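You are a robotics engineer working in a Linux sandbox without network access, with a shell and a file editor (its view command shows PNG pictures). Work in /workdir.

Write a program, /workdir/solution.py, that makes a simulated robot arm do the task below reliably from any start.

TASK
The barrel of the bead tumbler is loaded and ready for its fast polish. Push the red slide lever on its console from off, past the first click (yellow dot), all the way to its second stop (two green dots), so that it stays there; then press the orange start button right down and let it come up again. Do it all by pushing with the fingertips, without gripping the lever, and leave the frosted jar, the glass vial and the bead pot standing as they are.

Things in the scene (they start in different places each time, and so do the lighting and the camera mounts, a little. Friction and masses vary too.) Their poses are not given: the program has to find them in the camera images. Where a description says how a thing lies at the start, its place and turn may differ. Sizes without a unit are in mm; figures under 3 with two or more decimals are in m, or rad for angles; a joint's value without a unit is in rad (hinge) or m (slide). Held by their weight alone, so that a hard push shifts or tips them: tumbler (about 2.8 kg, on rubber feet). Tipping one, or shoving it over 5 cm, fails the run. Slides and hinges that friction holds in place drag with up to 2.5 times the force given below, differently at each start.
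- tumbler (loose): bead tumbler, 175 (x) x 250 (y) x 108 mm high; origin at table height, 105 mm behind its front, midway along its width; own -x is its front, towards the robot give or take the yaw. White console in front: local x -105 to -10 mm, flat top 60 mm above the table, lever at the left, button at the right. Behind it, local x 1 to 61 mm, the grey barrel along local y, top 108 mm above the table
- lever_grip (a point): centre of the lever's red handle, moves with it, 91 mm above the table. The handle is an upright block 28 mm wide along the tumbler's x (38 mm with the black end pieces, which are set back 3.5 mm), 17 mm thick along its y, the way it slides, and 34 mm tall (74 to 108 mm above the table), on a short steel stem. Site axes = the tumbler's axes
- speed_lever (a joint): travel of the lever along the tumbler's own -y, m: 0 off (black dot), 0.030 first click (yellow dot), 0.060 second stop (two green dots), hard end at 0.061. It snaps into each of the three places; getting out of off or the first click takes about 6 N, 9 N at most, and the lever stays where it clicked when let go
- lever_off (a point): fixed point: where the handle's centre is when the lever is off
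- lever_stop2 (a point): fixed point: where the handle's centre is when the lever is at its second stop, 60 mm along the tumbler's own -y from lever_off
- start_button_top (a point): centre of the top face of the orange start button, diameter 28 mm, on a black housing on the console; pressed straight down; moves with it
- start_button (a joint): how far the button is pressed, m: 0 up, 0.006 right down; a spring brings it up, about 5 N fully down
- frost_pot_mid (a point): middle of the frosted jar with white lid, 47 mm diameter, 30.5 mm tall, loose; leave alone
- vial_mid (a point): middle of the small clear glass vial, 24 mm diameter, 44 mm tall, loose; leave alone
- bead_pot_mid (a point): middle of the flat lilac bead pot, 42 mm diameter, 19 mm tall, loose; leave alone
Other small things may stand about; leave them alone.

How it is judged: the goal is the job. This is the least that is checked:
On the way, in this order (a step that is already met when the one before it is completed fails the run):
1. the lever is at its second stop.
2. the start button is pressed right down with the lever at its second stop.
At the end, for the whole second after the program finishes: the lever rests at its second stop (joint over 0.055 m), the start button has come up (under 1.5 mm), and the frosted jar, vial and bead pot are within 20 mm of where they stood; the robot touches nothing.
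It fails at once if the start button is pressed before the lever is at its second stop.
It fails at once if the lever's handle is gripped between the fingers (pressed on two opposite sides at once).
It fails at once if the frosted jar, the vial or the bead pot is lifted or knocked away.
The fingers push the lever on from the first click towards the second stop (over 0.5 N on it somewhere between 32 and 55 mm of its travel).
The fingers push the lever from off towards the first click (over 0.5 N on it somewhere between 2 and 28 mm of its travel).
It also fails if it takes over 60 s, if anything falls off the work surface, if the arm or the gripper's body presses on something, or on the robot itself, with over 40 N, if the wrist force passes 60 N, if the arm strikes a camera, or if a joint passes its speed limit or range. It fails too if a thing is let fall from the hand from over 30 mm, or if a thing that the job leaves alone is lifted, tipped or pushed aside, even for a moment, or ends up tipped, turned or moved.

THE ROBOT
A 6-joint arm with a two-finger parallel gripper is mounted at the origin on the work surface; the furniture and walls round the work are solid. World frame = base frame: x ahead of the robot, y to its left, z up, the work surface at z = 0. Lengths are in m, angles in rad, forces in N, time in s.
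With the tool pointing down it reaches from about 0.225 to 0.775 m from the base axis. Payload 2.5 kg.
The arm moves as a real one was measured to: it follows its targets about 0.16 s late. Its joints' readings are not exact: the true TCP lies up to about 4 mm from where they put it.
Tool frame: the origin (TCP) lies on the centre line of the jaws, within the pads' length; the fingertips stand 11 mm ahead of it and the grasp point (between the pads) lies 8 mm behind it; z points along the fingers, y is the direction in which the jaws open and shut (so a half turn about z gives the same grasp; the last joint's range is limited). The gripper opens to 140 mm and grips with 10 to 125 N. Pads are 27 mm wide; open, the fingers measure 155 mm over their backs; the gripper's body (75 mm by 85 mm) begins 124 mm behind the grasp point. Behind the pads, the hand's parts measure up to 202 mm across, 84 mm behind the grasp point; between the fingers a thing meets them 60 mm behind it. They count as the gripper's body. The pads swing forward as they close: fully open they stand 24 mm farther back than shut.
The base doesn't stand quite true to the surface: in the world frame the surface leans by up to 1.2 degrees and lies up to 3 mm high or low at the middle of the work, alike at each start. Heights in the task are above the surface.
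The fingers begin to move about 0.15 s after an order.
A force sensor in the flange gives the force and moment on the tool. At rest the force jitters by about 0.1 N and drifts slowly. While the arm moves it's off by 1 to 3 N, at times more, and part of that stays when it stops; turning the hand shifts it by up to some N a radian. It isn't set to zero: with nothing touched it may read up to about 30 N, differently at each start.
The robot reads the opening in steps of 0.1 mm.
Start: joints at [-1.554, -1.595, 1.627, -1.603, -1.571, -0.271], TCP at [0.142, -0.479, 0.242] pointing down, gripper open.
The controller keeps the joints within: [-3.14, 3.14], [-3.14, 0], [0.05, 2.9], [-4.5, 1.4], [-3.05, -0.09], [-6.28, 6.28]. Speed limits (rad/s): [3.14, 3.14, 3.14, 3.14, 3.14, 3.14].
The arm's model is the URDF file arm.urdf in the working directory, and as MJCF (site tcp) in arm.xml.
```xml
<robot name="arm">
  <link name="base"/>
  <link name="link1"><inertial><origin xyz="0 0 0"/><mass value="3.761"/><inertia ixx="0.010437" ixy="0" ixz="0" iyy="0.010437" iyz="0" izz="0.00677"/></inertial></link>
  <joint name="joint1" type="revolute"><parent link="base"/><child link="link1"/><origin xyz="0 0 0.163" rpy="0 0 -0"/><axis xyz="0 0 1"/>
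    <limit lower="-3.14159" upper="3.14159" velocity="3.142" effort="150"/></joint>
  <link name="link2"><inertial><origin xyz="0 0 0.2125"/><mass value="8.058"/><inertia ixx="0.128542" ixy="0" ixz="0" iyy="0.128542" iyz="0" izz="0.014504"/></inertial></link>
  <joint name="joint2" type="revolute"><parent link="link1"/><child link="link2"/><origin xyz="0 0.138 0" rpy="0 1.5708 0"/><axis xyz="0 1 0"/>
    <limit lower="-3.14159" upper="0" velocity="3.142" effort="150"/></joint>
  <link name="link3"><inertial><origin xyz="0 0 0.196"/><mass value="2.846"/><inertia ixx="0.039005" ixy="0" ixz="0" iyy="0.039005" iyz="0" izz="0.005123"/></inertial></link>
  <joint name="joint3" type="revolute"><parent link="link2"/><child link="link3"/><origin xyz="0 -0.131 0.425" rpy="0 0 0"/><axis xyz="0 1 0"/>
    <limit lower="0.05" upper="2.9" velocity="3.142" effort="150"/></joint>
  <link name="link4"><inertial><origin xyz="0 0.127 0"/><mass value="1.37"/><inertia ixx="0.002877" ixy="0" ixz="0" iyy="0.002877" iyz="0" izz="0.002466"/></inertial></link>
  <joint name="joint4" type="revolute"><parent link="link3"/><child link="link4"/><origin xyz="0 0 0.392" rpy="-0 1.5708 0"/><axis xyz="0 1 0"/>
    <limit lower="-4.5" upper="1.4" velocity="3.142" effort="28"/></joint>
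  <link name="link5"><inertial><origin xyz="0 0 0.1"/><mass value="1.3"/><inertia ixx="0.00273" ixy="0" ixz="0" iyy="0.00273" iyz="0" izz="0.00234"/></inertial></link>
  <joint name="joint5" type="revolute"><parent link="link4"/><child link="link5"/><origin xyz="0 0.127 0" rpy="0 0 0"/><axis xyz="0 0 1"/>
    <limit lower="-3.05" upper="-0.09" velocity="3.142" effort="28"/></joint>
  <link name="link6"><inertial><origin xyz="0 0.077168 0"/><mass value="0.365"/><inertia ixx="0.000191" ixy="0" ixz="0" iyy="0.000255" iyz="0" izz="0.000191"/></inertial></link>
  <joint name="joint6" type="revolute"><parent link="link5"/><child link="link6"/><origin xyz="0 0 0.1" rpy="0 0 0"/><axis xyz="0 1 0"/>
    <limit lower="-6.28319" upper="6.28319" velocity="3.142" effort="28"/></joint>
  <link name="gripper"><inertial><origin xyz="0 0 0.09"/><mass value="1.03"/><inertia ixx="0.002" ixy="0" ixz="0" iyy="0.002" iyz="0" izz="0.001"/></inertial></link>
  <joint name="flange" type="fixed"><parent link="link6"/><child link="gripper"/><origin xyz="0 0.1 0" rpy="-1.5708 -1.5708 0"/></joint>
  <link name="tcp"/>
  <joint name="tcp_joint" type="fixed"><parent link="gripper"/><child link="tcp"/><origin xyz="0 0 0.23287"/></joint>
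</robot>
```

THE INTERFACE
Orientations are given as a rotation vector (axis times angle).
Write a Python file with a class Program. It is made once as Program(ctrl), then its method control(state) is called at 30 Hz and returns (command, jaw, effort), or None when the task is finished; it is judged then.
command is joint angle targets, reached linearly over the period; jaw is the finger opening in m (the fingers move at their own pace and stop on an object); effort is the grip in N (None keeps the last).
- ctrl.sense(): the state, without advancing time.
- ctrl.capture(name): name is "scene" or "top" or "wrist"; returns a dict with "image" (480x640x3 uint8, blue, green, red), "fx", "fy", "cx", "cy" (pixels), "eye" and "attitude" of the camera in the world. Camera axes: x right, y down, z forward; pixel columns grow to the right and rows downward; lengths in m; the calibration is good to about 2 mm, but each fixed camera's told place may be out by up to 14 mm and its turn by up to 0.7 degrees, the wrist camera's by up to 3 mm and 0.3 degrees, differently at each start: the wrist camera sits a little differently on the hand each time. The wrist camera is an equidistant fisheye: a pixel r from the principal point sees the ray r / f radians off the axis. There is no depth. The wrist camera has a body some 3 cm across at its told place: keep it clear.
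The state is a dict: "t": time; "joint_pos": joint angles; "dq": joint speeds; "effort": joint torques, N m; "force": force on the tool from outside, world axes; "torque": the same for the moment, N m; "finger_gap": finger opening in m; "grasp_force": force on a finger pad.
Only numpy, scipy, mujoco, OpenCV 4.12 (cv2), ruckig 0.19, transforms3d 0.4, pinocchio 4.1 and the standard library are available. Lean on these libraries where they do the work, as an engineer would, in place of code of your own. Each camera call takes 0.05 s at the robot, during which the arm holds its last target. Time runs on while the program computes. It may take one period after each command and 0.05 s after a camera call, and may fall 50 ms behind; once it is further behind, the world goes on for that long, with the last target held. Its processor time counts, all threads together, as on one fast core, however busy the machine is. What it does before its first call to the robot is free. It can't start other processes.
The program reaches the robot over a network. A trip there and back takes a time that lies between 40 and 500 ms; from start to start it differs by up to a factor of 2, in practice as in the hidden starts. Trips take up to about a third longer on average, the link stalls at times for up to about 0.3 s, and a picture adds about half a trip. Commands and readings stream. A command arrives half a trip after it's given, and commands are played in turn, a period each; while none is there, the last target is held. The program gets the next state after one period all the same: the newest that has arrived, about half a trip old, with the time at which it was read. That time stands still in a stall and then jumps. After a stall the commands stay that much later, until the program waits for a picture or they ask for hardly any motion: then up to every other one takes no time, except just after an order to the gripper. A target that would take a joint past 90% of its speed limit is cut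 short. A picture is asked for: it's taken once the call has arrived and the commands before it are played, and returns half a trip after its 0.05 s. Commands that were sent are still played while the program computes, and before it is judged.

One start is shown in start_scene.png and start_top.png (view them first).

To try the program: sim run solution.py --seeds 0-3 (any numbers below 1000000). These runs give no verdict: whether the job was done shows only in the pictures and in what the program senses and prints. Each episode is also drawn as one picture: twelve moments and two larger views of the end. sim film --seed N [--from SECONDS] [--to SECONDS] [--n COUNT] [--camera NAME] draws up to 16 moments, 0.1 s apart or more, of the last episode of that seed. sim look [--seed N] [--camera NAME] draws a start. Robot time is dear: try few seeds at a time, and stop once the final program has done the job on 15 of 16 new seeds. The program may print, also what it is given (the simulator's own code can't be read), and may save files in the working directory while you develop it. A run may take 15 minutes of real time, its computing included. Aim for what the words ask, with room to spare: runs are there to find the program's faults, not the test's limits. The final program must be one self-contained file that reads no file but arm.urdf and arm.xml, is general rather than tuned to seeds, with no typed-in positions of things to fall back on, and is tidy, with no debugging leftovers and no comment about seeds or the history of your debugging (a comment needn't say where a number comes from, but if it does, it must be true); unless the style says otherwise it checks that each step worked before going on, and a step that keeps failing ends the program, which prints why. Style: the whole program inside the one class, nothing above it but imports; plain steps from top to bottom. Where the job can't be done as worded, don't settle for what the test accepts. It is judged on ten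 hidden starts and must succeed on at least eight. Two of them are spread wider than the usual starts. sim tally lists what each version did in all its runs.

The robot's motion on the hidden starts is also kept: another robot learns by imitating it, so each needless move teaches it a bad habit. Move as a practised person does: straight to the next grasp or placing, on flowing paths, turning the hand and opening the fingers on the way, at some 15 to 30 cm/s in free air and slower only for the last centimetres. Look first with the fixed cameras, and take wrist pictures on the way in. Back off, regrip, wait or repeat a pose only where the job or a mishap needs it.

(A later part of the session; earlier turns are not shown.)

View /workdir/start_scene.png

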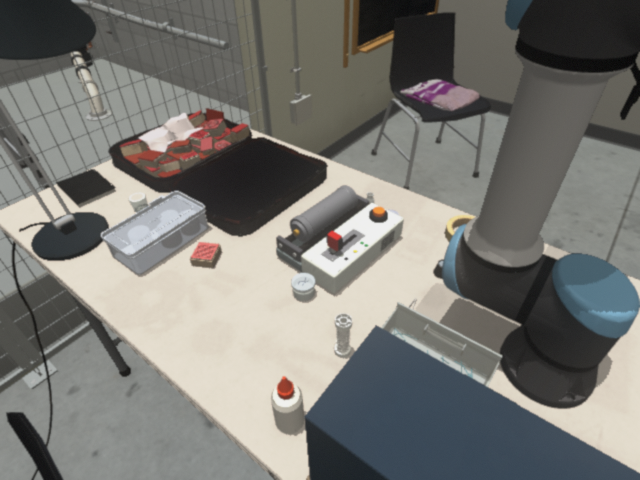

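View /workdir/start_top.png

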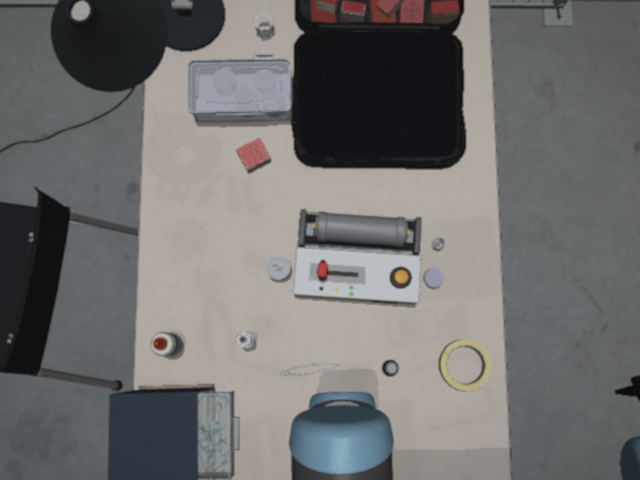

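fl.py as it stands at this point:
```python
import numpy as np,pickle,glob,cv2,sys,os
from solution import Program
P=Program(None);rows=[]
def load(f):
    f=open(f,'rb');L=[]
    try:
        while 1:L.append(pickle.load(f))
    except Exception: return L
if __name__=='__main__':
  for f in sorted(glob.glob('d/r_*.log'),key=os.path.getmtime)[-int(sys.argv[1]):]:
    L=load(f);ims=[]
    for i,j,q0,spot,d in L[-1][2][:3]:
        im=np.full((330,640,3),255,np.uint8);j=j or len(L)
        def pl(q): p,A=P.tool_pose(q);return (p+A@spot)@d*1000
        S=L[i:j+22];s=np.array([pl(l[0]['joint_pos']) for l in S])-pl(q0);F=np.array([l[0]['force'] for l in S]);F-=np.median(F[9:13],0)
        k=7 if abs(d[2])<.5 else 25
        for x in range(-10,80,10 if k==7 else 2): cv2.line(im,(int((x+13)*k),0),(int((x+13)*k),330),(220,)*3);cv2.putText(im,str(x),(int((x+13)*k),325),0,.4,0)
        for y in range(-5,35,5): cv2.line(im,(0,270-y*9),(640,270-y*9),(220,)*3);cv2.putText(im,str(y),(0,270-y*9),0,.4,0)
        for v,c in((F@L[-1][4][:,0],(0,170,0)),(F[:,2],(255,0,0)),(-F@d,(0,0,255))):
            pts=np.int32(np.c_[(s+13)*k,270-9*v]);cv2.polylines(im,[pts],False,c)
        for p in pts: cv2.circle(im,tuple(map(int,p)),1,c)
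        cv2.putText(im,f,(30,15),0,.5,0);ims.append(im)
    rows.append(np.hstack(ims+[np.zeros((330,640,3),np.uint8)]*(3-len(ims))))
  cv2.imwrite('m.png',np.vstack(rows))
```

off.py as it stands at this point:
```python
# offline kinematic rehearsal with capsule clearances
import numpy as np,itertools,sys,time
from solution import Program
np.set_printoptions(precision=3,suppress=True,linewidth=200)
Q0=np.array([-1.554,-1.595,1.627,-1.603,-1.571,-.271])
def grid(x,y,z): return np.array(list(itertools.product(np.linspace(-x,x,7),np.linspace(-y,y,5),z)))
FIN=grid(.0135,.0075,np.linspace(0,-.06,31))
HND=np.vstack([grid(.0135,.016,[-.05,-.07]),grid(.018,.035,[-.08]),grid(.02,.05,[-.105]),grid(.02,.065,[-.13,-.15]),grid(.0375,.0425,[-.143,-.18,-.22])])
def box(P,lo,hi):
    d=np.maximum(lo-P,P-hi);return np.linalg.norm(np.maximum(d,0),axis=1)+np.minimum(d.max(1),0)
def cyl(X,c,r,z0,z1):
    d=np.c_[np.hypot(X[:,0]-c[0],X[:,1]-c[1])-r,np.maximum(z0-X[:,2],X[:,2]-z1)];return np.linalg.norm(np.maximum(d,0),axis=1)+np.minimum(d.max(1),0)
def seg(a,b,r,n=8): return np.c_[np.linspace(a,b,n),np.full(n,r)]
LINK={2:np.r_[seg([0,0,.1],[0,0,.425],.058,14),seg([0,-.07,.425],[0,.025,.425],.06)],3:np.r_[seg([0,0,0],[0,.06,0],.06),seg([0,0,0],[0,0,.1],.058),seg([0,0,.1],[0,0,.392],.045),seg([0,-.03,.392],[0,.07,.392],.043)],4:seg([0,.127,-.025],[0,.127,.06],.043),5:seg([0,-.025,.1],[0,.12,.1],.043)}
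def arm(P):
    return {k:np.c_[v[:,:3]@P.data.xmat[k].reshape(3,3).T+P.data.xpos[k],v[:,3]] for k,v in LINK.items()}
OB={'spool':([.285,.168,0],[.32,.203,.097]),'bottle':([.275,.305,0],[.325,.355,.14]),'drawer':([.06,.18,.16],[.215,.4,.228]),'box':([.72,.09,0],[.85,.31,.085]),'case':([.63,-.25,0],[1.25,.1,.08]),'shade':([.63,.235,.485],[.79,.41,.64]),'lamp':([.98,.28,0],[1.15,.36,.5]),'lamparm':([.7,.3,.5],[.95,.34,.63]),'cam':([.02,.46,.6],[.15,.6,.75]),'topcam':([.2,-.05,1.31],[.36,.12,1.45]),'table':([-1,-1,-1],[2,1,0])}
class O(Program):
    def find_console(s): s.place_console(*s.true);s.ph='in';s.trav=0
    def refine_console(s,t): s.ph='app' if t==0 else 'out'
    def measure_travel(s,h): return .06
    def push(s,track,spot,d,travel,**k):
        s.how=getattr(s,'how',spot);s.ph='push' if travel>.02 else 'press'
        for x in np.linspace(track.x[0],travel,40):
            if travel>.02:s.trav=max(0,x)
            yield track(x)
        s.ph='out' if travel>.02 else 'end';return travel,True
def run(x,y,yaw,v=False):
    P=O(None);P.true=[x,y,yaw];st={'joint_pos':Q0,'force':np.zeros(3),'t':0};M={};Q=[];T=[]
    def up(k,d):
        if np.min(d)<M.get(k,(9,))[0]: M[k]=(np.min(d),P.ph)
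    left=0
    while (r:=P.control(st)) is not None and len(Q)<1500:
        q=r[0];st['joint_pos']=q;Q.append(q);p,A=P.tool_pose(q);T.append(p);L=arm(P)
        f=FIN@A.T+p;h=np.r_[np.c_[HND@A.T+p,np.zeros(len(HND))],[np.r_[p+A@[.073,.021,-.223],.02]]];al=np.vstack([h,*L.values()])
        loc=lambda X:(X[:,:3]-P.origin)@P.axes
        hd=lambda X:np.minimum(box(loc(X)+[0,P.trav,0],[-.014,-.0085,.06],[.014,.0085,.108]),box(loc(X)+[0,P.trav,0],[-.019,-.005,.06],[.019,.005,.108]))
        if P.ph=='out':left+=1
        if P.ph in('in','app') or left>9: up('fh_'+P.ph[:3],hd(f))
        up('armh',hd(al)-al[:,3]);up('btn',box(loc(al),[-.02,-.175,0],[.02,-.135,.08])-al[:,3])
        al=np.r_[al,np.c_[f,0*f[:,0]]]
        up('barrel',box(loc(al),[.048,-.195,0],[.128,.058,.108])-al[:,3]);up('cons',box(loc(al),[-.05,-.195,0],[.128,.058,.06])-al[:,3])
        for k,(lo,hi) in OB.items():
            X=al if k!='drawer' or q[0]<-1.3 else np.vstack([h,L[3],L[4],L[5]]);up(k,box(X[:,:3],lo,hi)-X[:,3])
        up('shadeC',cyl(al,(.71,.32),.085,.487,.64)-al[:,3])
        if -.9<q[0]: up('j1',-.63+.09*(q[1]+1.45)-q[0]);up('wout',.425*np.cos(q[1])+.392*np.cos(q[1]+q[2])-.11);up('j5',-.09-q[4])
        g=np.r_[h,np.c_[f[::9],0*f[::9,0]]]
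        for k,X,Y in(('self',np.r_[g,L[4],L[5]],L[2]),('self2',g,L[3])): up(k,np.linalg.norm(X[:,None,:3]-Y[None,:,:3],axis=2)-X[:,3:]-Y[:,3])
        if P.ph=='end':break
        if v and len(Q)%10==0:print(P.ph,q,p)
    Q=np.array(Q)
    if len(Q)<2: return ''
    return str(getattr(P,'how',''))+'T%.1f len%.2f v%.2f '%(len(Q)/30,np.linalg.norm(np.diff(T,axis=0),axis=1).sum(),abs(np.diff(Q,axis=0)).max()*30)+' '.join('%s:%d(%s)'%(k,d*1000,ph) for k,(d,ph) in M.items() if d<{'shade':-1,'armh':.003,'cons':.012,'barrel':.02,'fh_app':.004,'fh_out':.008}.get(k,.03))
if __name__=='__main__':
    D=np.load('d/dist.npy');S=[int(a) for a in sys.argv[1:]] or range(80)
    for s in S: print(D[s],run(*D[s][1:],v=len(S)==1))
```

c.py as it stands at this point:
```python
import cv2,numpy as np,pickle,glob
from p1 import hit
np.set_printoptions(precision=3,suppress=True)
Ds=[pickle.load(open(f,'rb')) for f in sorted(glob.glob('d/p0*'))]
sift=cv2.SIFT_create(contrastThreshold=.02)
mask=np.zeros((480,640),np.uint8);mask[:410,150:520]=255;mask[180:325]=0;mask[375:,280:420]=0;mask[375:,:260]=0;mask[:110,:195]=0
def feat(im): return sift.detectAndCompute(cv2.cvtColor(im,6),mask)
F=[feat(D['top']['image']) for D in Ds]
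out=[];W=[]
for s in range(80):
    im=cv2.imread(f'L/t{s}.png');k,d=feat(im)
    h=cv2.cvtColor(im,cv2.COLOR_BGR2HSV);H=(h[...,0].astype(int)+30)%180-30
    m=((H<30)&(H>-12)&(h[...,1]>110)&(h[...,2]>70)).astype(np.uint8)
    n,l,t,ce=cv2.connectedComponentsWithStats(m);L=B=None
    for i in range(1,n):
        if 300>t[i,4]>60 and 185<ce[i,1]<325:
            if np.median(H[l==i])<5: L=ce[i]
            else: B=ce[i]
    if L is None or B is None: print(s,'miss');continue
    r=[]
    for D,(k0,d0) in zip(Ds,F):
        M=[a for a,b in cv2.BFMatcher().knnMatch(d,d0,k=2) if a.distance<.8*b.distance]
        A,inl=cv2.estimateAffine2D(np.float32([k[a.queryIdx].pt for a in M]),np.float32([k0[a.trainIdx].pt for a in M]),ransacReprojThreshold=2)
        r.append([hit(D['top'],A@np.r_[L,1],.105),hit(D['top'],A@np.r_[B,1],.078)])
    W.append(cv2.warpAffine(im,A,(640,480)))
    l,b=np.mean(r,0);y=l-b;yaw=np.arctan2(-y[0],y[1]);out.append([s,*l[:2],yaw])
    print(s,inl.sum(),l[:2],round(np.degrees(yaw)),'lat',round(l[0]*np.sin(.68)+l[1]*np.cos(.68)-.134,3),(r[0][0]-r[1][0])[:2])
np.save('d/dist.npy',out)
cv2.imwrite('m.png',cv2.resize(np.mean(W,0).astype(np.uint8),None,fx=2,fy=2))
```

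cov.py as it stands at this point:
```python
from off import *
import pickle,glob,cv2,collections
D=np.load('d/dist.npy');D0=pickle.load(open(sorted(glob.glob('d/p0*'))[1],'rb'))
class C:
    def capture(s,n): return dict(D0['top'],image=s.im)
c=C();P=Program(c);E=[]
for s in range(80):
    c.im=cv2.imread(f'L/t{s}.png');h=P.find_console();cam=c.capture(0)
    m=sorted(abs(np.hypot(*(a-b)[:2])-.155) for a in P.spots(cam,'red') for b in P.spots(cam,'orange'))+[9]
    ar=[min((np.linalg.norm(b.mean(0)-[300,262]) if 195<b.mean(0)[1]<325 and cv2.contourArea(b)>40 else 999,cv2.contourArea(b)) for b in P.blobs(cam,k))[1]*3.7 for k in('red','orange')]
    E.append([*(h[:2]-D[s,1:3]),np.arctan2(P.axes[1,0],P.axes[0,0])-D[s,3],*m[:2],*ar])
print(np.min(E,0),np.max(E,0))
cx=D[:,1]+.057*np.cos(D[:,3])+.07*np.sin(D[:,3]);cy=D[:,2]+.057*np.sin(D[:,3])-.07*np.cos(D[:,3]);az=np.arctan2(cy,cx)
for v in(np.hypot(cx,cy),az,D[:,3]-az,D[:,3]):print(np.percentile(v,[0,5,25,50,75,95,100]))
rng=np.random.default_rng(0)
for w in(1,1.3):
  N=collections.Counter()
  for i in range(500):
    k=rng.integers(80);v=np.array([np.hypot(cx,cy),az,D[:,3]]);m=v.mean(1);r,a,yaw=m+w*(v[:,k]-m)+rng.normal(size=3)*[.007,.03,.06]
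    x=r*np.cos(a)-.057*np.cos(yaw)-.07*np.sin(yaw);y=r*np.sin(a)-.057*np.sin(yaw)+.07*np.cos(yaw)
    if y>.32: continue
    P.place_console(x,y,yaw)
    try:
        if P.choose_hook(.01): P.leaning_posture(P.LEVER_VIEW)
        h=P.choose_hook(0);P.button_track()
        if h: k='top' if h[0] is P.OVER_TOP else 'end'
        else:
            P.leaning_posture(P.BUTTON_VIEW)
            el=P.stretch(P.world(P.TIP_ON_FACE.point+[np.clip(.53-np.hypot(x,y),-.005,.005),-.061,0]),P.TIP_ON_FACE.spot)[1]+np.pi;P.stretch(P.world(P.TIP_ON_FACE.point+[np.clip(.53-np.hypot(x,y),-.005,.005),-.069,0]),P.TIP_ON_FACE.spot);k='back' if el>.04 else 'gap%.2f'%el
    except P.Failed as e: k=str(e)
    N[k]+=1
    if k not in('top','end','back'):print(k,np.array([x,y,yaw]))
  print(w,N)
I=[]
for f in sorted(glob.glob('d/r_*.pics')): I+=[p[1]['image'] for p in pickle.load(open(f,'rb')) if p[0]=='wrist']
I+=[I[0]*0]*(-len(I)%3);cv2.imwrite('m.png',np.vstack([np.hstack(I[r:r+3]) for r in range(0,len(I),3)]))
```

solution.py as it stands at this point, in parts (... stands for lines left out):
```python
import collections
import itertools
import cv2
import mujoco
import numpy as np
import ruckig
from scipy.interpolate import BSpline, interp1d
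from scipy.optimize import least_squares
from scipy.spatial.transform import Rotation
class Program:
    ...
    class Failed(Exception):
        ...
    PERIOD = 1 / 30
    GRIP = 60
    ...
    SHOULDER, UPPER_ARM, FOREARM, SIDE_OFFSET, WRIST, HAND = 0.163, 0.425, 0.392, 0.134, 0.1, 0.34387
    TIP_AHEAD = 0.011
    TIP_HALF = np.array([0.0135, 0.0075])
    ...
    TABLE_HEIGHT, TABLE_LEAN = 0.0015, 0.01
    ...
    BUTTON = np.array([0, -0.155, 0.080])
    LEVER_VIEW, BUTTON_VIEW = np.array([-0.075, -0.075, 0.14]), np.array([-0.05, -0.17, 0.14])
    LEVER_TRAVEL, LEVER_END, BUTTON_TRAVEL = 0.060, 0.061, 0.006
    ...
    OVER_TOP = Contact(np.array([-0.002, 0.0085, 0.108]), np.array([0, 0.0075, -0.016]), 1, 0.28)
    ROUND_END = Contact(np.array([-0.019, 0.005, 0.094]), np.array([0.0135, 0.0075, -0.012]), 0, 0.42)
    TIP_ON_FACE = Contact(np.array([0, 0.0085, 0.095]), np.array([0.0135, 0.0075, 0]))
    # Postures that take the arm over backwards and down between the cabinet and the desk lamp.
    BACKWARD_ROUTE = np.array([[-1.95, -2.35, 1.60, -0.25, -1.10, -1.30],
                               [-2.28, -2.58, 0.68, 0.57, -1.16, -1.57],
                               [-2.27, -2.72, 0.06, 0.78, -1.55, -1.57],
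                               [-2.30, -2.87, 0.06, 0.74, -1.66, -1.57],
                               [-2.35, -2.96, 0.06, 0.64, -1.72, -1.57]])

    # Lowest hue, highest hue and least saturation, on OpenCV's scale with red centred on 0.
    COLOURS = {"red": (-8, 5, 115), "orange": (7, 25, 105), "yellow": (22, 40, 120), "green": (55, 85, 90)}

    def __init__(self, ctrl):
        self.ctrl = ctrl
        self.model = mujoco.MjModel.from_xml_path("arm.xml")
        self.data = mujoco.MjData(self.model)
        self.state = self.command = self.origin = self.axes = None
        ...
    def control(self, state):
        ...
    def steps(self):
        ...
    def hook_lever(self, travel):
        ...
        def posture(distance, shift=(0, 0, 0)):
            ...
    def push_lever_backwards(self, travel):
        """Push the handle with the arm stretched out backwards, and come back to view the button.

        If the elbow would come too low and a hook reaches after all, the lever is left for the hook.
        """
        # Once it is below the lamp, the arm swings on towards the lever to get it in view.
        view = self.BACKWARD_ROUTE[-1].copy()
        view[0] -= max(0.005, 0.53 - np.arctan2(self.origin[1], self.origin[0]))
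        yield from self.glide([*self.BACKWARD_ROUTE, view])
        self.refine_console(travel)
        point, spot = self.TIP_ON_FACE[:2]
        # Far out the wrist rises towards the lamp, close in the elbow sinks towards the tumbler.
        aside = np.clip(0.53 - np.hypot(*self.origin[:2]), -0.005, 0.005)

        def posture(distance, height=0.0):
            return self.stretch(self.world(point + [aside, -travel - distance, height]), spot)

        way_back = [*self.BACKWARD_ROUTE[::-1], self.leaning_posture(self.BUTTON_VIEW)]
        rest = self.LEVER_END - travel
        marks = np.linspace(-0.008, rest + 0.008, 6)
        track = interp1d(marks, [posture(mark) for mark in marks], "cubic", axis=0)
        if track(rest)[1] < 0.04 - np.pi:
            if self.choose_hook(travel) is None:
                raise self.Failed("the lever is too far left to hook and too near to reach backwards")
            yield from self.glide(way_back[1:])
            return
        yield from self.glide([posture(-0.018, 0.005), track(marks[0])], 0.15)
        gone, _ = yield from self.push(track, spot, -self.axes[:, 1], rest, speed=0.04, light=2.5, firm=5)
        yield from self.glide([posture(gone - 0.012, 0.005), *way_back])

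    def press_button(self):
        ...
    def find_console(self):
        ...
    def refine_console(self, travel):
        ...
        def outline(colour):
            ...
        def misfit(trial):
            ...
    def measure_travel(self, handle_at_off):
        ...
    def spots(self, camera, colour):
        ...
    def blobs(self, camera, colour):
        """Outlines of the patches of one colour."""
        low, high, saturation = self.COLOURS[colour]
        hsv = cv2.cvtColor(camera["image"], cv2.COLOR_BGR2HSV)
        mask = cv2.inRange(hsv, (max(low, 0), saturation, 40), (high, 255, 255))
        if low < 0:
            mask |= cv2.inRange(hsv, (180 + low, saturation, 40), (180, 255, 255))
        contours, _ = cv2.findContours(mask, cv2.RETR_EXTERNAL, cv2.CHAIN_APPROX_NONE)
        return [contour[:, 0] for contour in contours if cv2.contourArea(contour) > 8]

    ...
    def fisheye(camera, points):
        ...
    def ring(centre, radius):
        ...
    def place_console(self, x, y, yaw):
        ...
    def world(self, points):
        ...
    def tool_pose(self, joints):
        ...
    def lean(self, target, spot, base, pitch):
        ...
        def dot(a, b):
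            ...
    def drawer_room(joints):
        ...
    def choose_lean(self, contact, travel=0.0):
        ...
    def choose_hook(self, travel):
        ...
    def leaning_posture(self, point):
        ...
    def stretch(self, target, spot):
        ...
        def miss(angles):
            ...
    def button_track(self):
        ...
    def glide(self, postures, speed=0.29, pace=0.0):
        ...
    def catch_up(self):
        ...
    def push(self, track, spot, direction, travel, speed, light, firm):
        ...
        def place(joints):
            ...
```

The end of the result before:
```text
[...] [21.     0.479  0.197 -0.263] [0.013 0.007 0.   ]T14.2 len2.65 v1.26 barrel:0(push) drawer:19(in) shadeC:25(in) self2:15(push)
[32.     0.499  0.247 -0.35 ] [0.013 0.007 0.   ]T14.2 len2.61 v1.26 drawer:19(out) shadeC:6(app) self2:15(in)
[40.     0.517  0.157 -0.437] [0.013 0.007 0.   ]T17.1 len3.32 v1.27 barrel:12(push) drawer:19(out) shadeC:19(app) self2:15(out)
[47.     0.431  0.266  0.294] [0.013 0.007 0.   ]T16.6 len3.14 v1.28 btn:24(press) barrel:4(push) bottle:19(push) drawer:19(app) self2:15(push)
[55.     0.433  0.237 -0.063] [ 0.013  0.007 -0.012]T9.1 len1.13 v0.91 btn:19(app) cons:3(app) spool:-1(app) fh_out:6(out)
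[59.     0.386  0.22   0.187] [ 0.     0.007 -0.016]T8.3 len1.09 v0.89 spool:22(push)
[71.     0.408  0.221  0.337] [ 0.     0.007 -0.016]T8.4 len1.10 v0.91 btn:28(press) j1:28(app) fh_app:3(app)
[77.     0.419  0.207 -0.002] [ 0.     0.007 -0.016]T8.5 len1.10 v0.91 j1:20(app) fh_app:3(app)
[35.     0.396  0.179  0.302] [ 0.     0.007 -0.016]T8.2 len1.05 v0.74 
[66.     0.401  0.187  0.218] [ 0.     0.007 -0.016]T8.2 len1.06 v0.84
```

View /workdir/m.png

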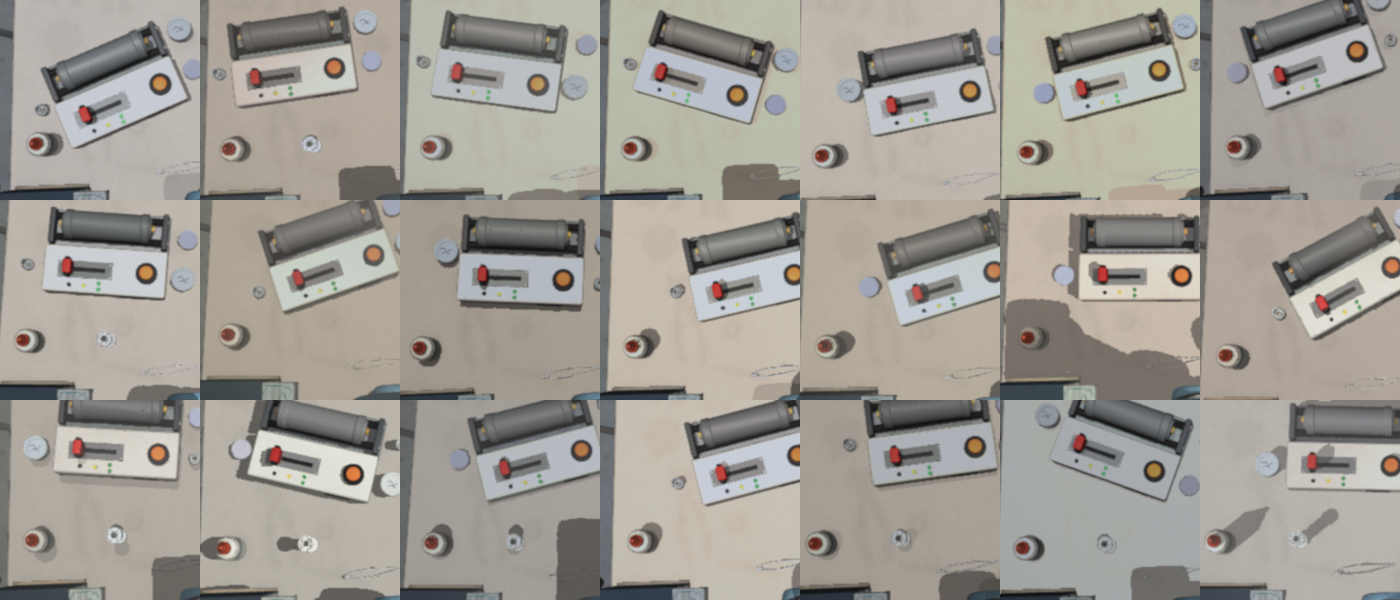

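```bash
cd /workdir; python3 - <<'E'
s=open('solution.py').read()
def rep(a,b):
    global s
    assert a in s,a;s=s.replace(a,b)
rep('''        view = self.BACKWARD_ROUTE[-1].copy()
        view[0] -= max(0.005, 0.53 - np.arctan2(self.origin[1], self.origin[0]))
''','''        view, bearing = self.BACKWARD_ROUTE[-1].copy(), np.arctan2(self.origin[1], self.origin[0])
        view[0] -= max(0.005, 0.53 - bearing)
''')
rep('''        yield from self.glide([posture(-0.018, 0.005), track(marks[0])], 0.15)
''','''        # Fingers that are still above the handle stay high until they have passed it.
        beyond = (self.tool_pose(view)[0] - self.origin) @ self.axes[:, 1]
        height = np.interp(beyond, [0.03, 0.045], [0.025, 0.005])
        yield from self.glide([posture(-0.018, height), track(marks[0])], 0.15)
''')
open('solution.py','w').write(s)
E
export OMP_NUM_THREADS=1; python3 off.py 5 12 13 15 19 32 40 65
cat > chk.py <<'E'
import numpy as np,pickle,glob,cv2,sys,os,mujoco
from fl import load,P
from scipy.signal import savgol_filter as sg
rows=[]
for f in sorted(glob.glob('d/r_*.log'),key=os.path.getmtime)[-int(sys.argv[1]):]:
    L=load(f);S=list({l[0]['t']:l[0] for l in L}.values());t=np.array([s['t'] for s in S]);g=lambda k:np.array([s[k] for s in S])
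    q,dq,e,F,M=map(g,('joint_pos','dq','effort','force','torque'));F=F-F[0];T=np.arange(0,t[-1],.02);ip=lambda v:np.array([np.interp(T,t,c) for c in v.T]).T
    q,dq,e,F=map(ip,(q,dq,e,F));dd=sg(dq,15,1,deriv=1,delta=.02,axis=0);e=sg(e,11,0,axis=0);Fs=sg(F,11,0,axis=0);Rr=[];J=np.zeros((3,6))
    for i in range(len(T)):
        P.data.qpos[:]=q[i];P.data.qvel[:]=dq[i];P.data.qacc[:]=dd[i];mujoco.mj_inverse(P.model,P.data);mujoco.mj_jacSite(P.model,P.data,J,None,0);Rr.append(e[i]-P.data.qfrc_inverse+Fs[i]@J)
    Rr=np.array(Rr);ok=np.ones(len(T),bool)
    for a,b in zip(t,t[1:]):
        if b-a>.12: ok&=~((T>a-.16)&(T<b+.16))
    im=np.full((240,900,3),255,np.uint8)
    for y in(-4,-2,0,2,4):cv2.line(im,(0,100-20*y),(900,100-20*y),(220,)*3)
    for v,c in((100-20*Rr[:,0],(0,0,255)),(100-20*Rr[:,1],(0,170,0)),(100-20*Rr[:,2],(255,0,0))):
        for p in np.int32(np.c_[T/T[-1]*899,v][ok]):cv2.circle(im,tuple(map(int,p)),1,c)
    cv2.polylines(im,[np.int32(np.c_[T/T[-1]*899,238-5*np.linalg.norm(F,axis=1)])],False,0);cv2.putText(im,f,(5,15),0,.5,0)
    try:
        p=[x[1]['image'][150:390,120:520] for x in pickle.load(open(f[:-3]+'pics','rb')) if x[0]=='top'];rows.append(np.hstack([im,p[-1],cv2.absdiff(p[0],p[-1]).clip(0,85)*3]))
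    except Exception: rows.append(np.hstack([im,np.zeros((240,800,3),np.uint8)]))
cv2.imwrite('m.png',np.vstack(rows))
E
cat solution.py devtail.py > dev.py; sim run dev.py --seeds 5,32,55,21,49,61; python3 chk.py 6
```

View /workdir/m.png

```text
[ 5.     0.444  0.296 -0.305] [0.013 0.007 0.   ]T13.6 len2.49 v1.24 fh_in:15(in) btn:29(press) barrel:3(push) bottle:-3(push) drawer:19(in) self2:15(push)
[12.     0.443  0.275 -0.045] [0.013 0.007 0.   ]T13.7 len2.52 v1.27 fh_in:18(in) btn:27(press) barrel:3(push) bottle:19(push) drawer:19(in) shadeC:29(app) self2:15(out)
[13.     0.474  0.265 -0.092] [0.013 0.007 0.   ]T14.0 len2.57 v1.28 btn:27(press) barrel:13(push) drawer:19(in) shadeC:9(app) self2:15(in)
[15.     0.44   0.302 -0.156] [0.013 0.007 0.   ]T13.6 len2.50 v1.25 fh_in:15(in) btn:28(press) barrel:7(push) bottle:2(push) drawer:19(in) self2:15(push)
[19.     0.434  0.305  0.123] [0.013 0.007 0.   ]T13.7 len2.53 v1.27 fh_in:16(in) btn:23(press) barrel:7(push) bottle:18(push) drawer:16(app) self2:15(in)
[32.     0.499  0.247 -0.35 ] [0.013 0.007 0.   ]T14.2 len2.62 v1.26 drawer:19(out) shadeC:-4(app) self2:15(in)
[40.     0.517  0.157 -0.437] [0.013 0.007 0.   ]T17.1 len3.32 v1.27 barrel:12(push) drawer:19(out) shadeC:7(app) self2:15(out)
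[65.     0.473  0.257 -0.233] [0.013 0.007 0.   ]T13.9 len2.56 v1.26 btn:29(press) barrel:11(push) drawer:19(in) shadeC:8(app) self2:15(push)
seed 5: ran (20.37 s)
  peaks (forces smoothed over 0.04 s; joint_speed as a share of its limit): {'wrist_N': 19.93, 'joint_speed': 0.39}
  printed:
    key 445_286
    origin [0.4438 0.2858 0.0044] yaw -0.294
    push (np.float64(0.06013178506014411), True) t 6.35 9.1167
    travel 0.0605
    origin [0.4475 0.2874 0.0044] yaw -0.305
    push (np.float64(0.0065368796718397616), True) t 15.1 17.1333
    Done: the lever is at its second stop and start has been pressed.
seed 32: ran (20.97 s)
  peaks (forces smoothed over 0.04 s; joint_speed as a share of its limit): {'wrist_N': 16.09, 'joint_speed': 0.4}
  printed:
    key 503_265
    origin [0.5    0.2397 0.0039] yaw -0.348
    push (np.float64(0.06223515465120422), True) t 6.3 9.2417
    travel 0.0615
    origin [0.5014 0.2426 0.0039] yaw -0.353
    push (np.float64(0.007765621306046331), True) t 15.4917 17.875
    Done: the lever is at its second stop and start has been pressed.
seed 55: ran (15.67 s)
  peaks (forces smoothed over 0.04 s; joint_speed as a share of its limit): {'wrist_N': 14.11, 'joint_speed': 0.29}
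  printed:
    key 422_228
    origin [0.4348 0.2292 0.0038] yaw -0.057
    push (np.float64(0.06171911918521715), True) t 5.0917 8.1583
    travel 0.0613
    push (np.float64(0.008045393920897405), True) t 9.8917 12.6583
    Done: the lever is at its second stop and start has been pressed.
seed 21: ran (20.81 s)
  peaks (forces smoothed over 0.04 s; joint_speed as a share of its limit): {'wrist_N': 14.48, 'joint_speed': 0.4}
  printed:
    key 495_203
    origin [0.479  0.1886 0.0034] yaw -0.253
    push (np.float64(0.061304108736658786), True) t 6.2417 9.2667
    travel 0.0625
    origin [0.4815 0.1899 0.0034] yaw -0.261
    push (np.float64(0.008148144497777784), True) t 15.4167 17.775
    Done: the lever is at its second stop and start has been pressed.
seed 49: ran (5.69 s)
  peaks (forces smoothed over 0.04 s; joint_speed as a share of its limit): {'wrist_N': 0.68, 'joint_speed': 0.11}
  printed:
    key 448_211
    Stopped: the wrist camera does not show the handle
seed 61: ran (16.0 s)
  peaks (forces smoothed over 0.04 s; joint_speed as a share of its limit): {'wrist_N': 15.45, 'joint_speed': 0.25}
  printed:
    key 355_245
    origin [0.3481 0.2554 0.0041] yaw 0.396
    push (np.float64(0.06540182131787105), True) t 4.8917 8.7667
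    travel 0.0608
    push (np.float64(0.008148144497777784), True) t 10.1667 12.8417
    Done: the lever is at its second stop and start has been pressed.
seed 5 drawn, picture: /workdir/pics/film_23_5.png
seed 21 drawn, picture: /workdir/pics/film_23_21.png
seed 32 drawn, picture: /workdir/pics/film_23_32.png
seed 49 drawn, picture: /workdir/pics/film_23_49.png
seed 55 drawn, picture: /workdir/pics/film_23_55.png
seed 61 drawn, picture: /workdir/pics/film_23_61.png
6 run
```

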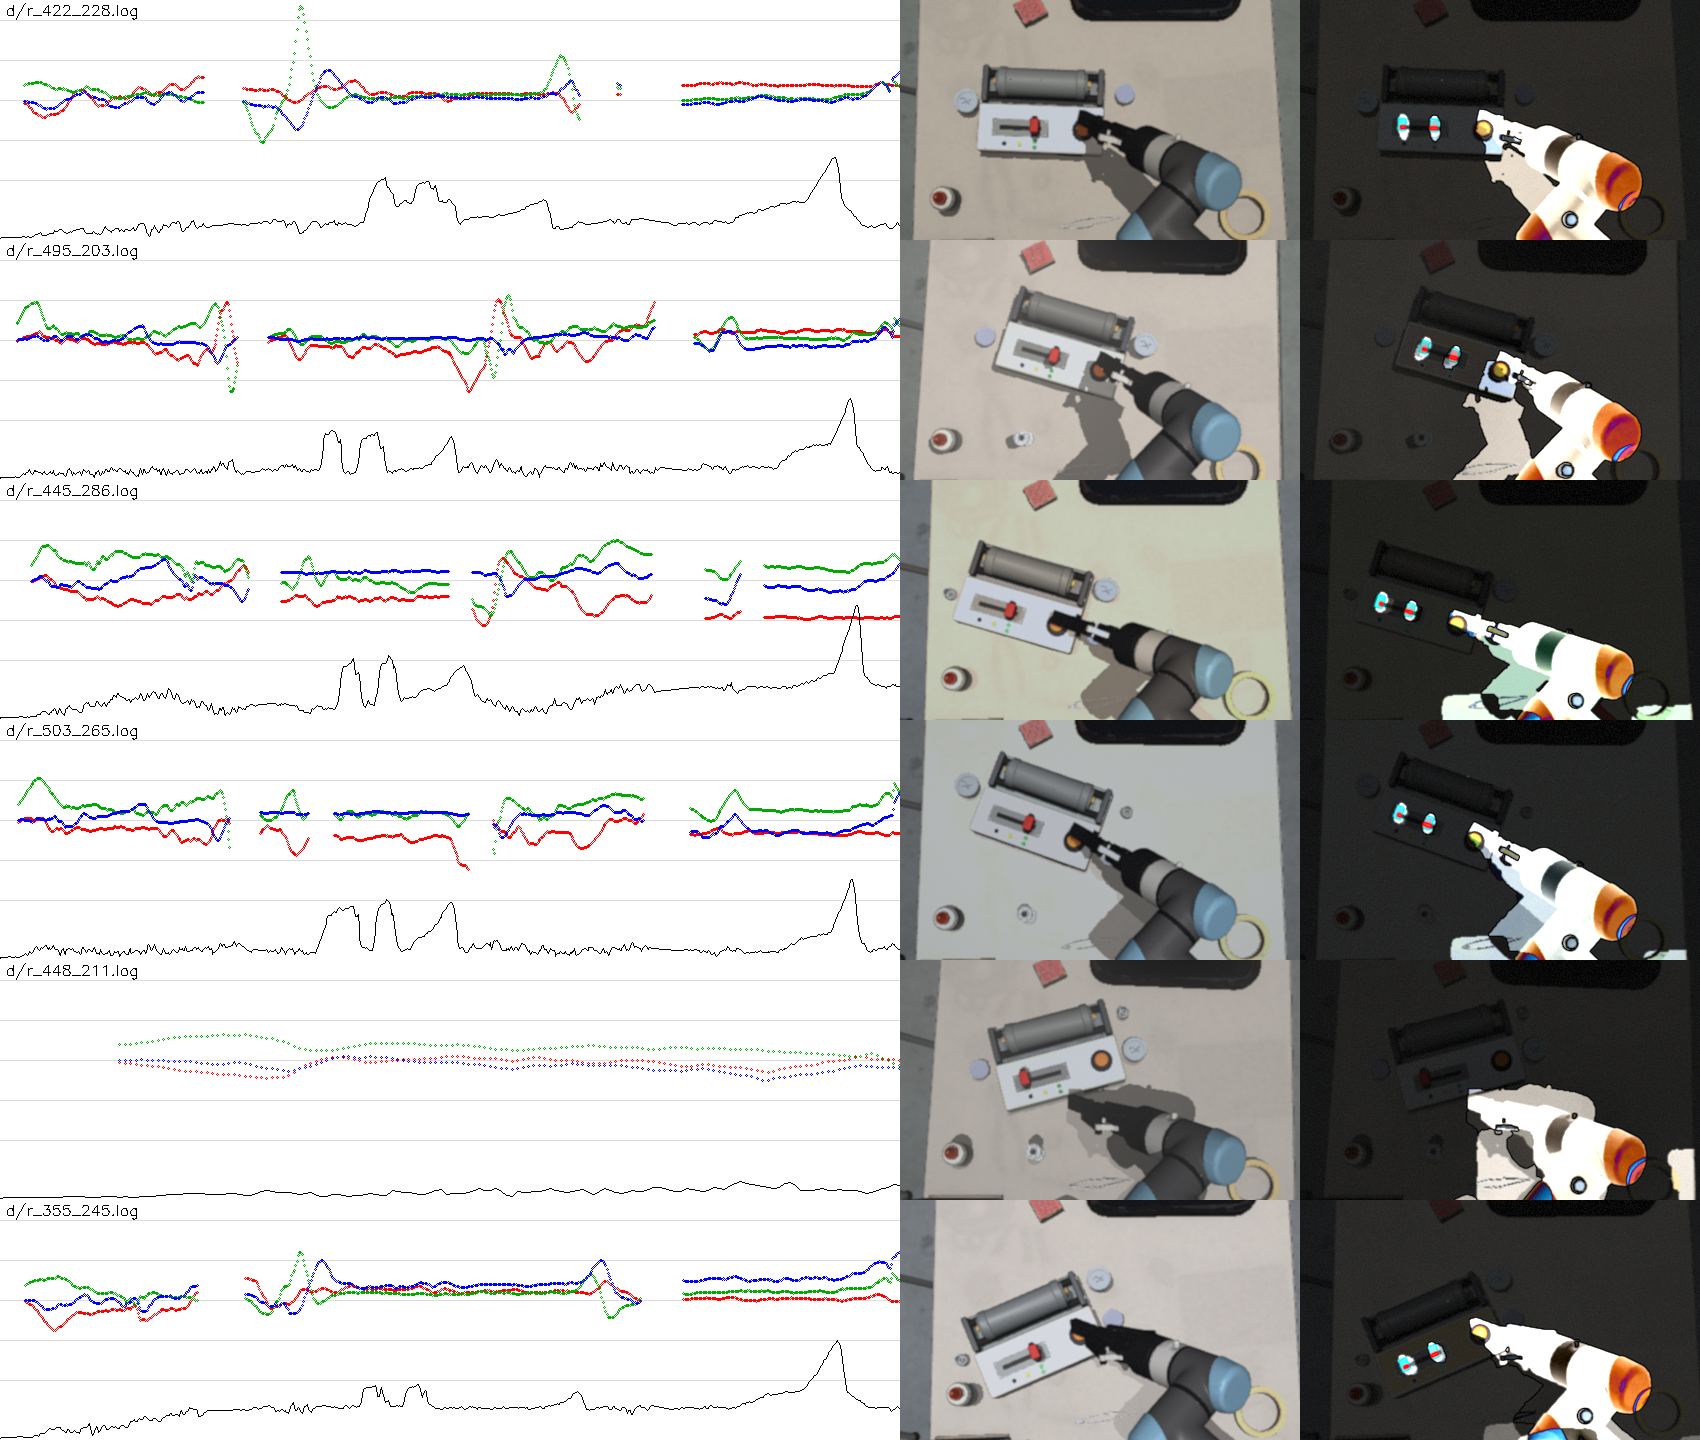

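```bash
cd /workdir; python3 -c "
import pickle,cv2,numpy as np
I=[]
for k in '448_211 422_228 355_245 445_286 503_265 495_203'.split(): I+=[p[1]['image'] for p in pickle.load(open('d/r_%s.pics'%k,'rb')) if p[0]=='wrist']
cv2.imwrite('m.png',np.vstack([np.hstack(I[r:r+3]) for r in (0,3,6)]))"
```

View /workdir/m.png

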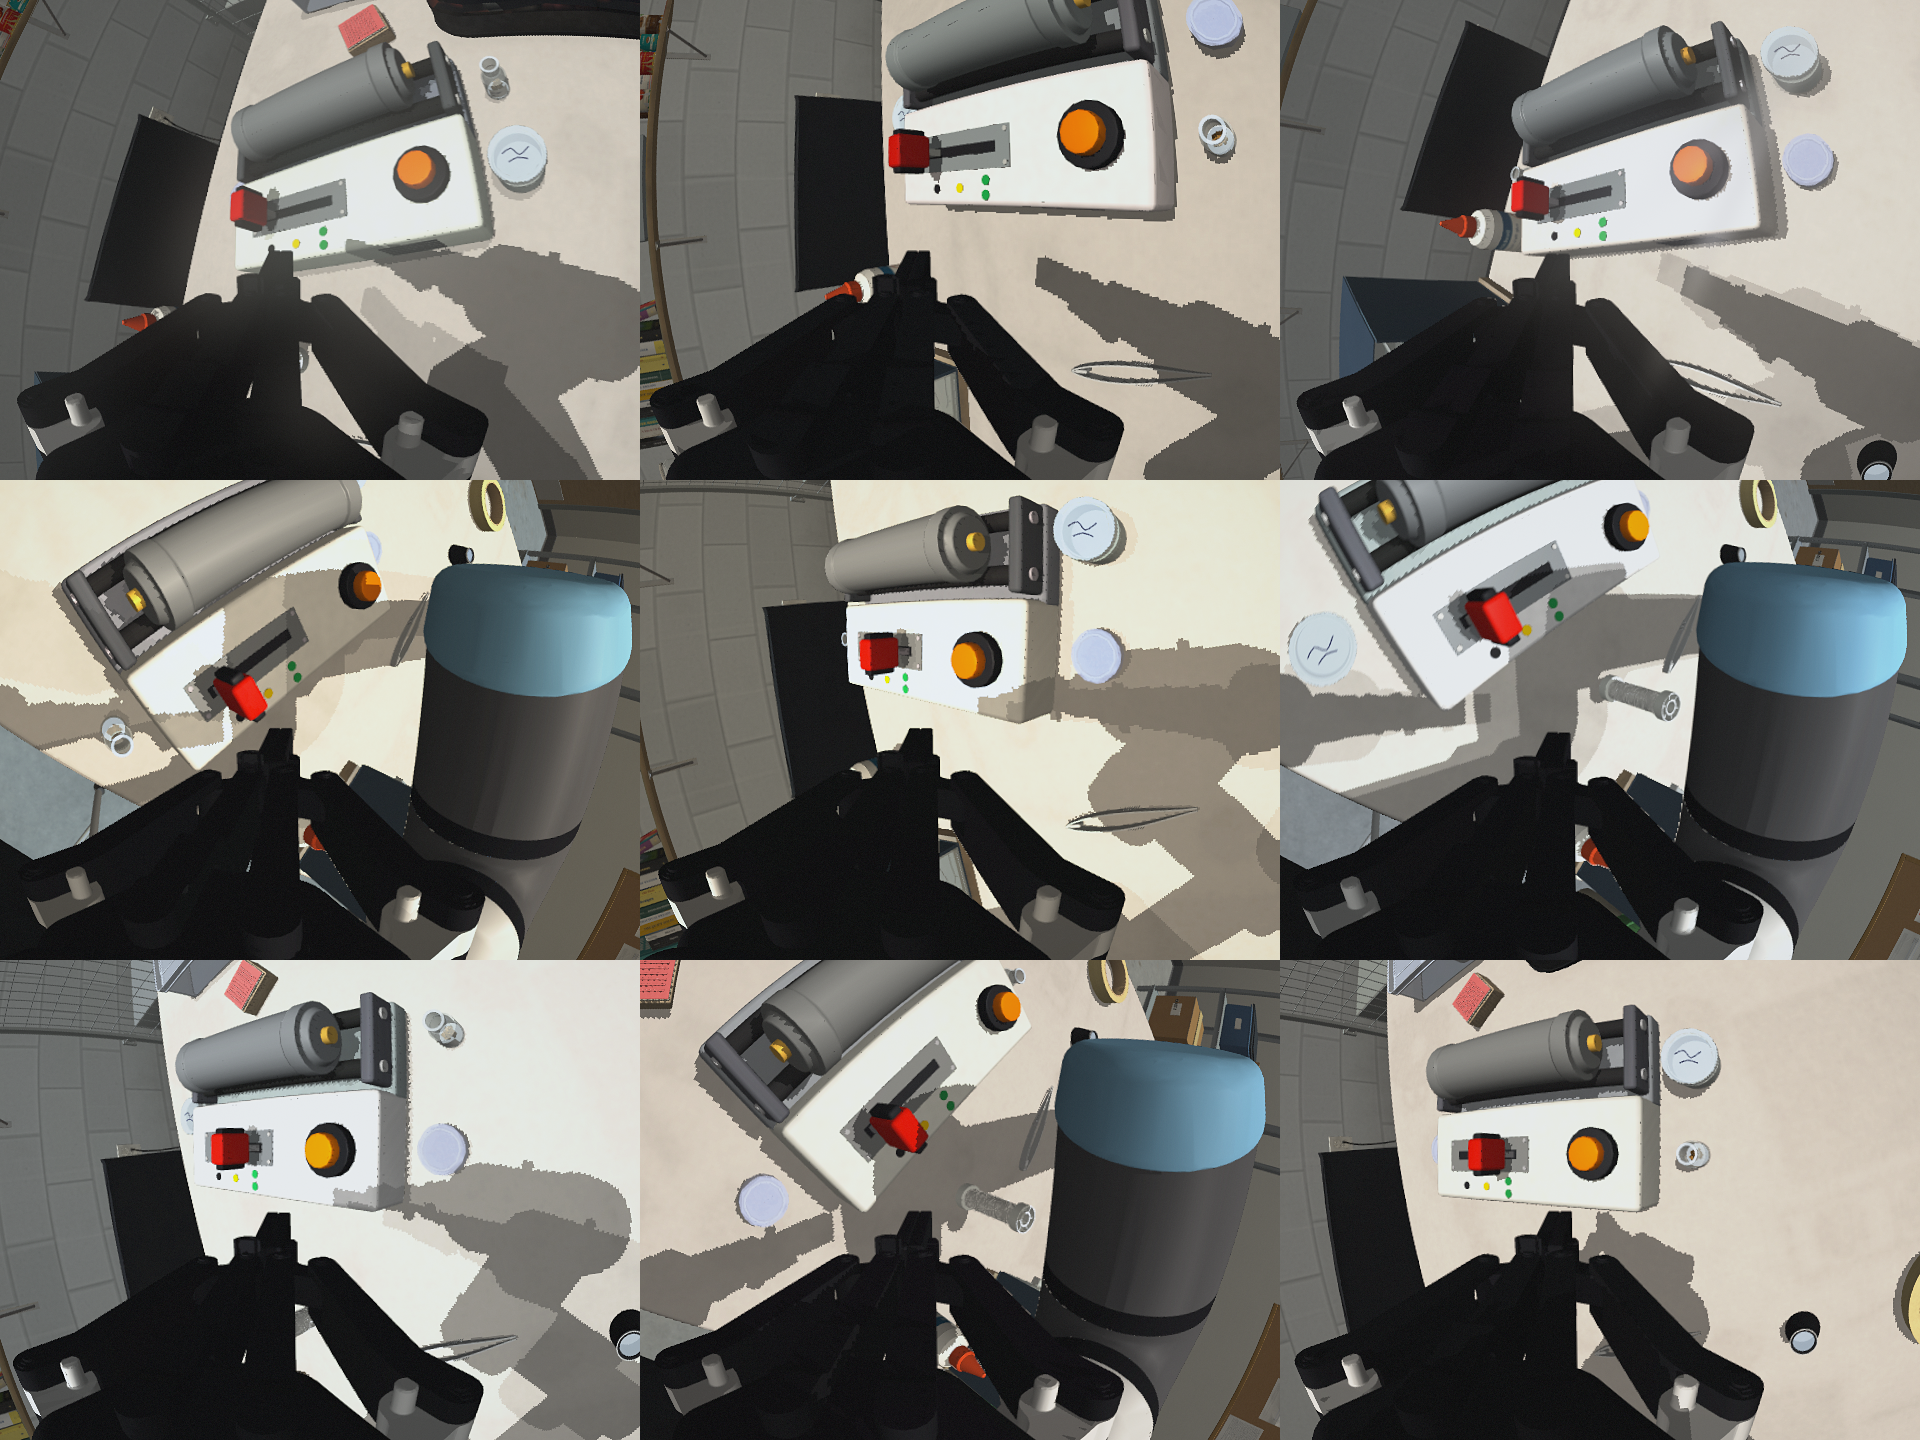

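```bash
cd /workdir; python3 - <<'E'
s=open('solution.py').read()
def rep(a,b):
    global s
    assert a in s,a;s=s.replace(a,b)
rep('''        # Fingers that are still above the handle stay high until they have passed it.
        beyond = (self.tool_pose(view)[0] - self.origin) @ self.axes[:, 1]
        height = np.interp(beyond, [0.03, 0.045], [0.025, 0.005])
''','''        # A handle far to the left is still under the fingers, which stay high until they pass it.
        height = np.interp(bearing, [0.52, 0.57], [0.005, 0.025])
''')
rep("least saturation","least chroma")
rep('{"red": (-8, 5, 115), "orange": (7, 25, 105), "yellow": (22, 40, 120), "green": (55, 85, 90)}','{"red": (-9, 6, 40), "orange": (7, 25, 60), "yellow": (22, 40, 80), "green": (55, 85, 45)}')
rep('''        """Outlines of the patches of one colour."""
        low, high, saturation = self.COLOURS[colour]
        hsv = cv2.cvtColor(camera["image"], cv2.COLOR_BGR2HSV)
        mask = cv2.inRange(hsv, (max(low, 0), saturation, 40), (high, 255, 255))
        if low < 0:
            mask |= cv2.inRange(hsv, (180 + low, saturation, 40), (180, 255, 255))
        contours, _ = cv2.findContours(mask, cv2.RETR_EXTERNAL, cv2.CHAIN_APPROX_NONE)
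        return [contour[:, 0] for contour in contours if cv2.contourArea(contour) > 8]
''','''        """Outer outlines of the patches of one colour. Chroma, unlike saturation, survives lens glare."""
        low, high, least_chroma = self.COLOURS[colour]
        hue, saturation, value = cv2.split(cv2.cvtColor(camera["image"], cv2.COLOR_BGR2HSV))
        chroma = cv2.multiply(saturation, value, scale=1 / 255)
        mask = ((np.int16(hue) - low) % 180 <= high - low) & (chroma >= least_chroma) & (saturation >= 60)
        contours, _ = cv2.findContours(np.uint8(mask), cv2.RETR_LIST, cv2.CHAIN_APPROX_NONE)
        return [contour[:, 0] for contour in contours if cv2.contourArea(contour, oriented=True) < -8]
''')
rep("< 1000e-6","< 1300e-6")
open('solution.py','w').write(s)
E
cat > vis.py <<'E'
import numpy as np,pickle,glob,cv2,time
from solution import Program
np.set_printoptions(precision=1,suppress=True,linewidth=170)
class C:
    def capture(s,n): return s.c
c=C();P=Program(c);rng=np.random.default_rng(0);Y,X=np.mgrid[:480,:640]
def glare(cam,a):
    g=a*np.exp(-((X-rng.uniform(220,400))**2+(Y-rng.uniform(150,280))**2)/2/100**2)[...,None]*[.92,.97,1]
    return dict(cam,image=np.uint8(255-(255-cam['image'])*(1-g)))
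D0=pickle.load(open(sorted(glob.glob('d/p0*'))[1],'rb'));E=[];D=np.load('d/dist.npy')
for s in range(80):
    cam=dict(D0['top'],image=cv2.imread(f'L/t{s}.png'))
    for a in(0,.2,.3):
        c.c=glare(cam,a)
        try: h=P.find_console()
        except P.Failed: print('top fail',s,a);continue
        m=sorted(abs(np.hypot(*(p-b)[:2])-.155) for p in P.spots(c.c,'red') for b in P.spots(c.c,'orange'))+[9]
        ar=[min((np.linalg.norm(b.mean(0)-[300,262]) if 195<b.mean(0)[1]<325 and cv2.contourArea(b)>60 else 999,cv2.contourArea(b)) for b in P.blobs(c.c,k))[1]*3.7e-3 for k in('red','orange')]
        E.append([*(h[:2]-D[s,1:3]),*m[:2],*ar])
print(np.min(E,0)*1000,np.max(E,0)*1000)
for f in sorted(glob.glob('d/r_*.pics')):
    p=pickle.load(open(f,'rb'))
    for i,w in enumerate(x[1] for x in p if x[0]=='wrist'):
        o=[]
        for a in(0,.2,.35):
            c.c=p[0][1];h=P.find_console();c.c=glare(w,a);t=time.time()
            try:P.refine_console(.06*i);o.append(P.origin[:2]*1000)
            except P.Failed as e:o.append(str(e))
        t=time.time()-t;c.c=[x[1] for x in p if x[0]=='top'][1]
        print(f,*o,round(t,3),round(P.measure_travel(h),4))
E
OMP_NUM_THREADS=1 python3 vis.py; OMP_NUM_THREADS=1 python3 off.py 5 12 13 15 19 32 47
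```

```text
[ -7.8 -15.6   0.   72.4 342.2 366.3] [ 36.9  32.2   3.8 382.6 532.8 597.6]
d/r_355_245.pics [348.  255.7] [348.1 255.6] [348.2 255.6] 0.016 0.061
d/r_418_234.pics [415.1 243.7] [415.  243.7] [415.1 243.7] 0.018 0.0619
d/r_422_228.pics [434.8 229.4] [434.8 229.4] [434.8 229.5] 0.017 0.0617
d/r_433_64.pics [424.1  67.2] [424.2  67.2] [424.1  67.2] 0.016 0.0617
d/r_445_286.pics [443.7 285.7] [443.7 285.7] [443.7 285.7] 0.015 0.061
d/r_445_286.pics [447.4 287.5] [447.4 287.4] [447.4 287.5] 0.015 0.061
d/r_448_211.pics the wrist camera does not show the handle the wrist camera does not show the handle the wrist camera does not show the handle 0.004 -0.0
d/r_458_135.pics [457.8 141. ] [457.9 141. ] [457.8 141. ] 0.014 0.0613
d/r_465_-29.pics [468.7 -22. ] [468.6 -22. ] [468.6 -22. ] 0.015 0.0611
d/r_489_269.pics [471.3 256.7] [471.1 256.5] [471.1 256.5] 0.016 0.062
d/r_489_269.pics [474.3 257.5] [474.3 257.5] [474.3 257.4] 0.015 0.0621
d/r_495_203.pics [478.9 188.5] [479.1 188.5] [478.9 188.5] 0.016 0.0626
d/r_495_203.pics [481.8 189.9] [481.7 189.9] [481.7 189.9] 0.017 0.0626
d/r_503_265.pics [499.9 239.7] [499.9 239.7] [499.8 239.6] 0.016 0.0619
d/r_503_265.pics [501.4 242.8] [501.4 242.9] [501.4 242.9] 0.016 0.0619
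d/r_508_160.pics [493.8 158.6] [493.8 158.6] [493.8 158.6] 0.017 0.0622
[ 5.     0.444  0.296 -0.305] [0.013 0.007 0.   ]T13.6 len2.49 v1.24 fh_in:15(in) btn:29(press) barrel:3(push) bottle:-3(push) drawer:19(in) self2:15(push)
[12.     0.443  0.275 -0.045] [0.013 0.007 0.   ]T13.7 len2.52 v1.27 fh_in:18(in) btn:27(press) barrel:3(push) bottle:19(push) drawer:19(in) self2:15(out)
[13.     0.474  0.265 -0.092] [0.013 0.007 0.   ]T14.0 len2.57 v1.28 btn:27(press) barrel:13(push) drawer:19(in) shadeC:20(app) self2:15(in)
[15.     0.44   0.302 -0.156] [0.013 0.007 0.   ]T13.6 len2.50 v1.25 fh_in:15(in) btn:28(press) barrel:7(push) bottle:2(push) drawer:19(in) self2:15(push)
[19.     0.434  0.305  0.123] [0.013 0.007 0.   ]T13.7 len2.53 v1.27 fh_in:16(in) btn:23(press) barrel:7(push) bottle:18(push) drawer:16(app) self2:15(in)
[32.     0.499  0.247 -0.35 ] [0.013 0.007 0.   ]T14.2 len2.61 v1.26 drawer:19(out) shadeC:6(app) self2:15(in)
[47.     0.431  0.266  0.294] [0.013 0.007 0.   ]T16.5 len3.14 v1.28 btn:24(press) barrel:4(push) bottle:19(push) drawer:19(app) self2:15(push)
```

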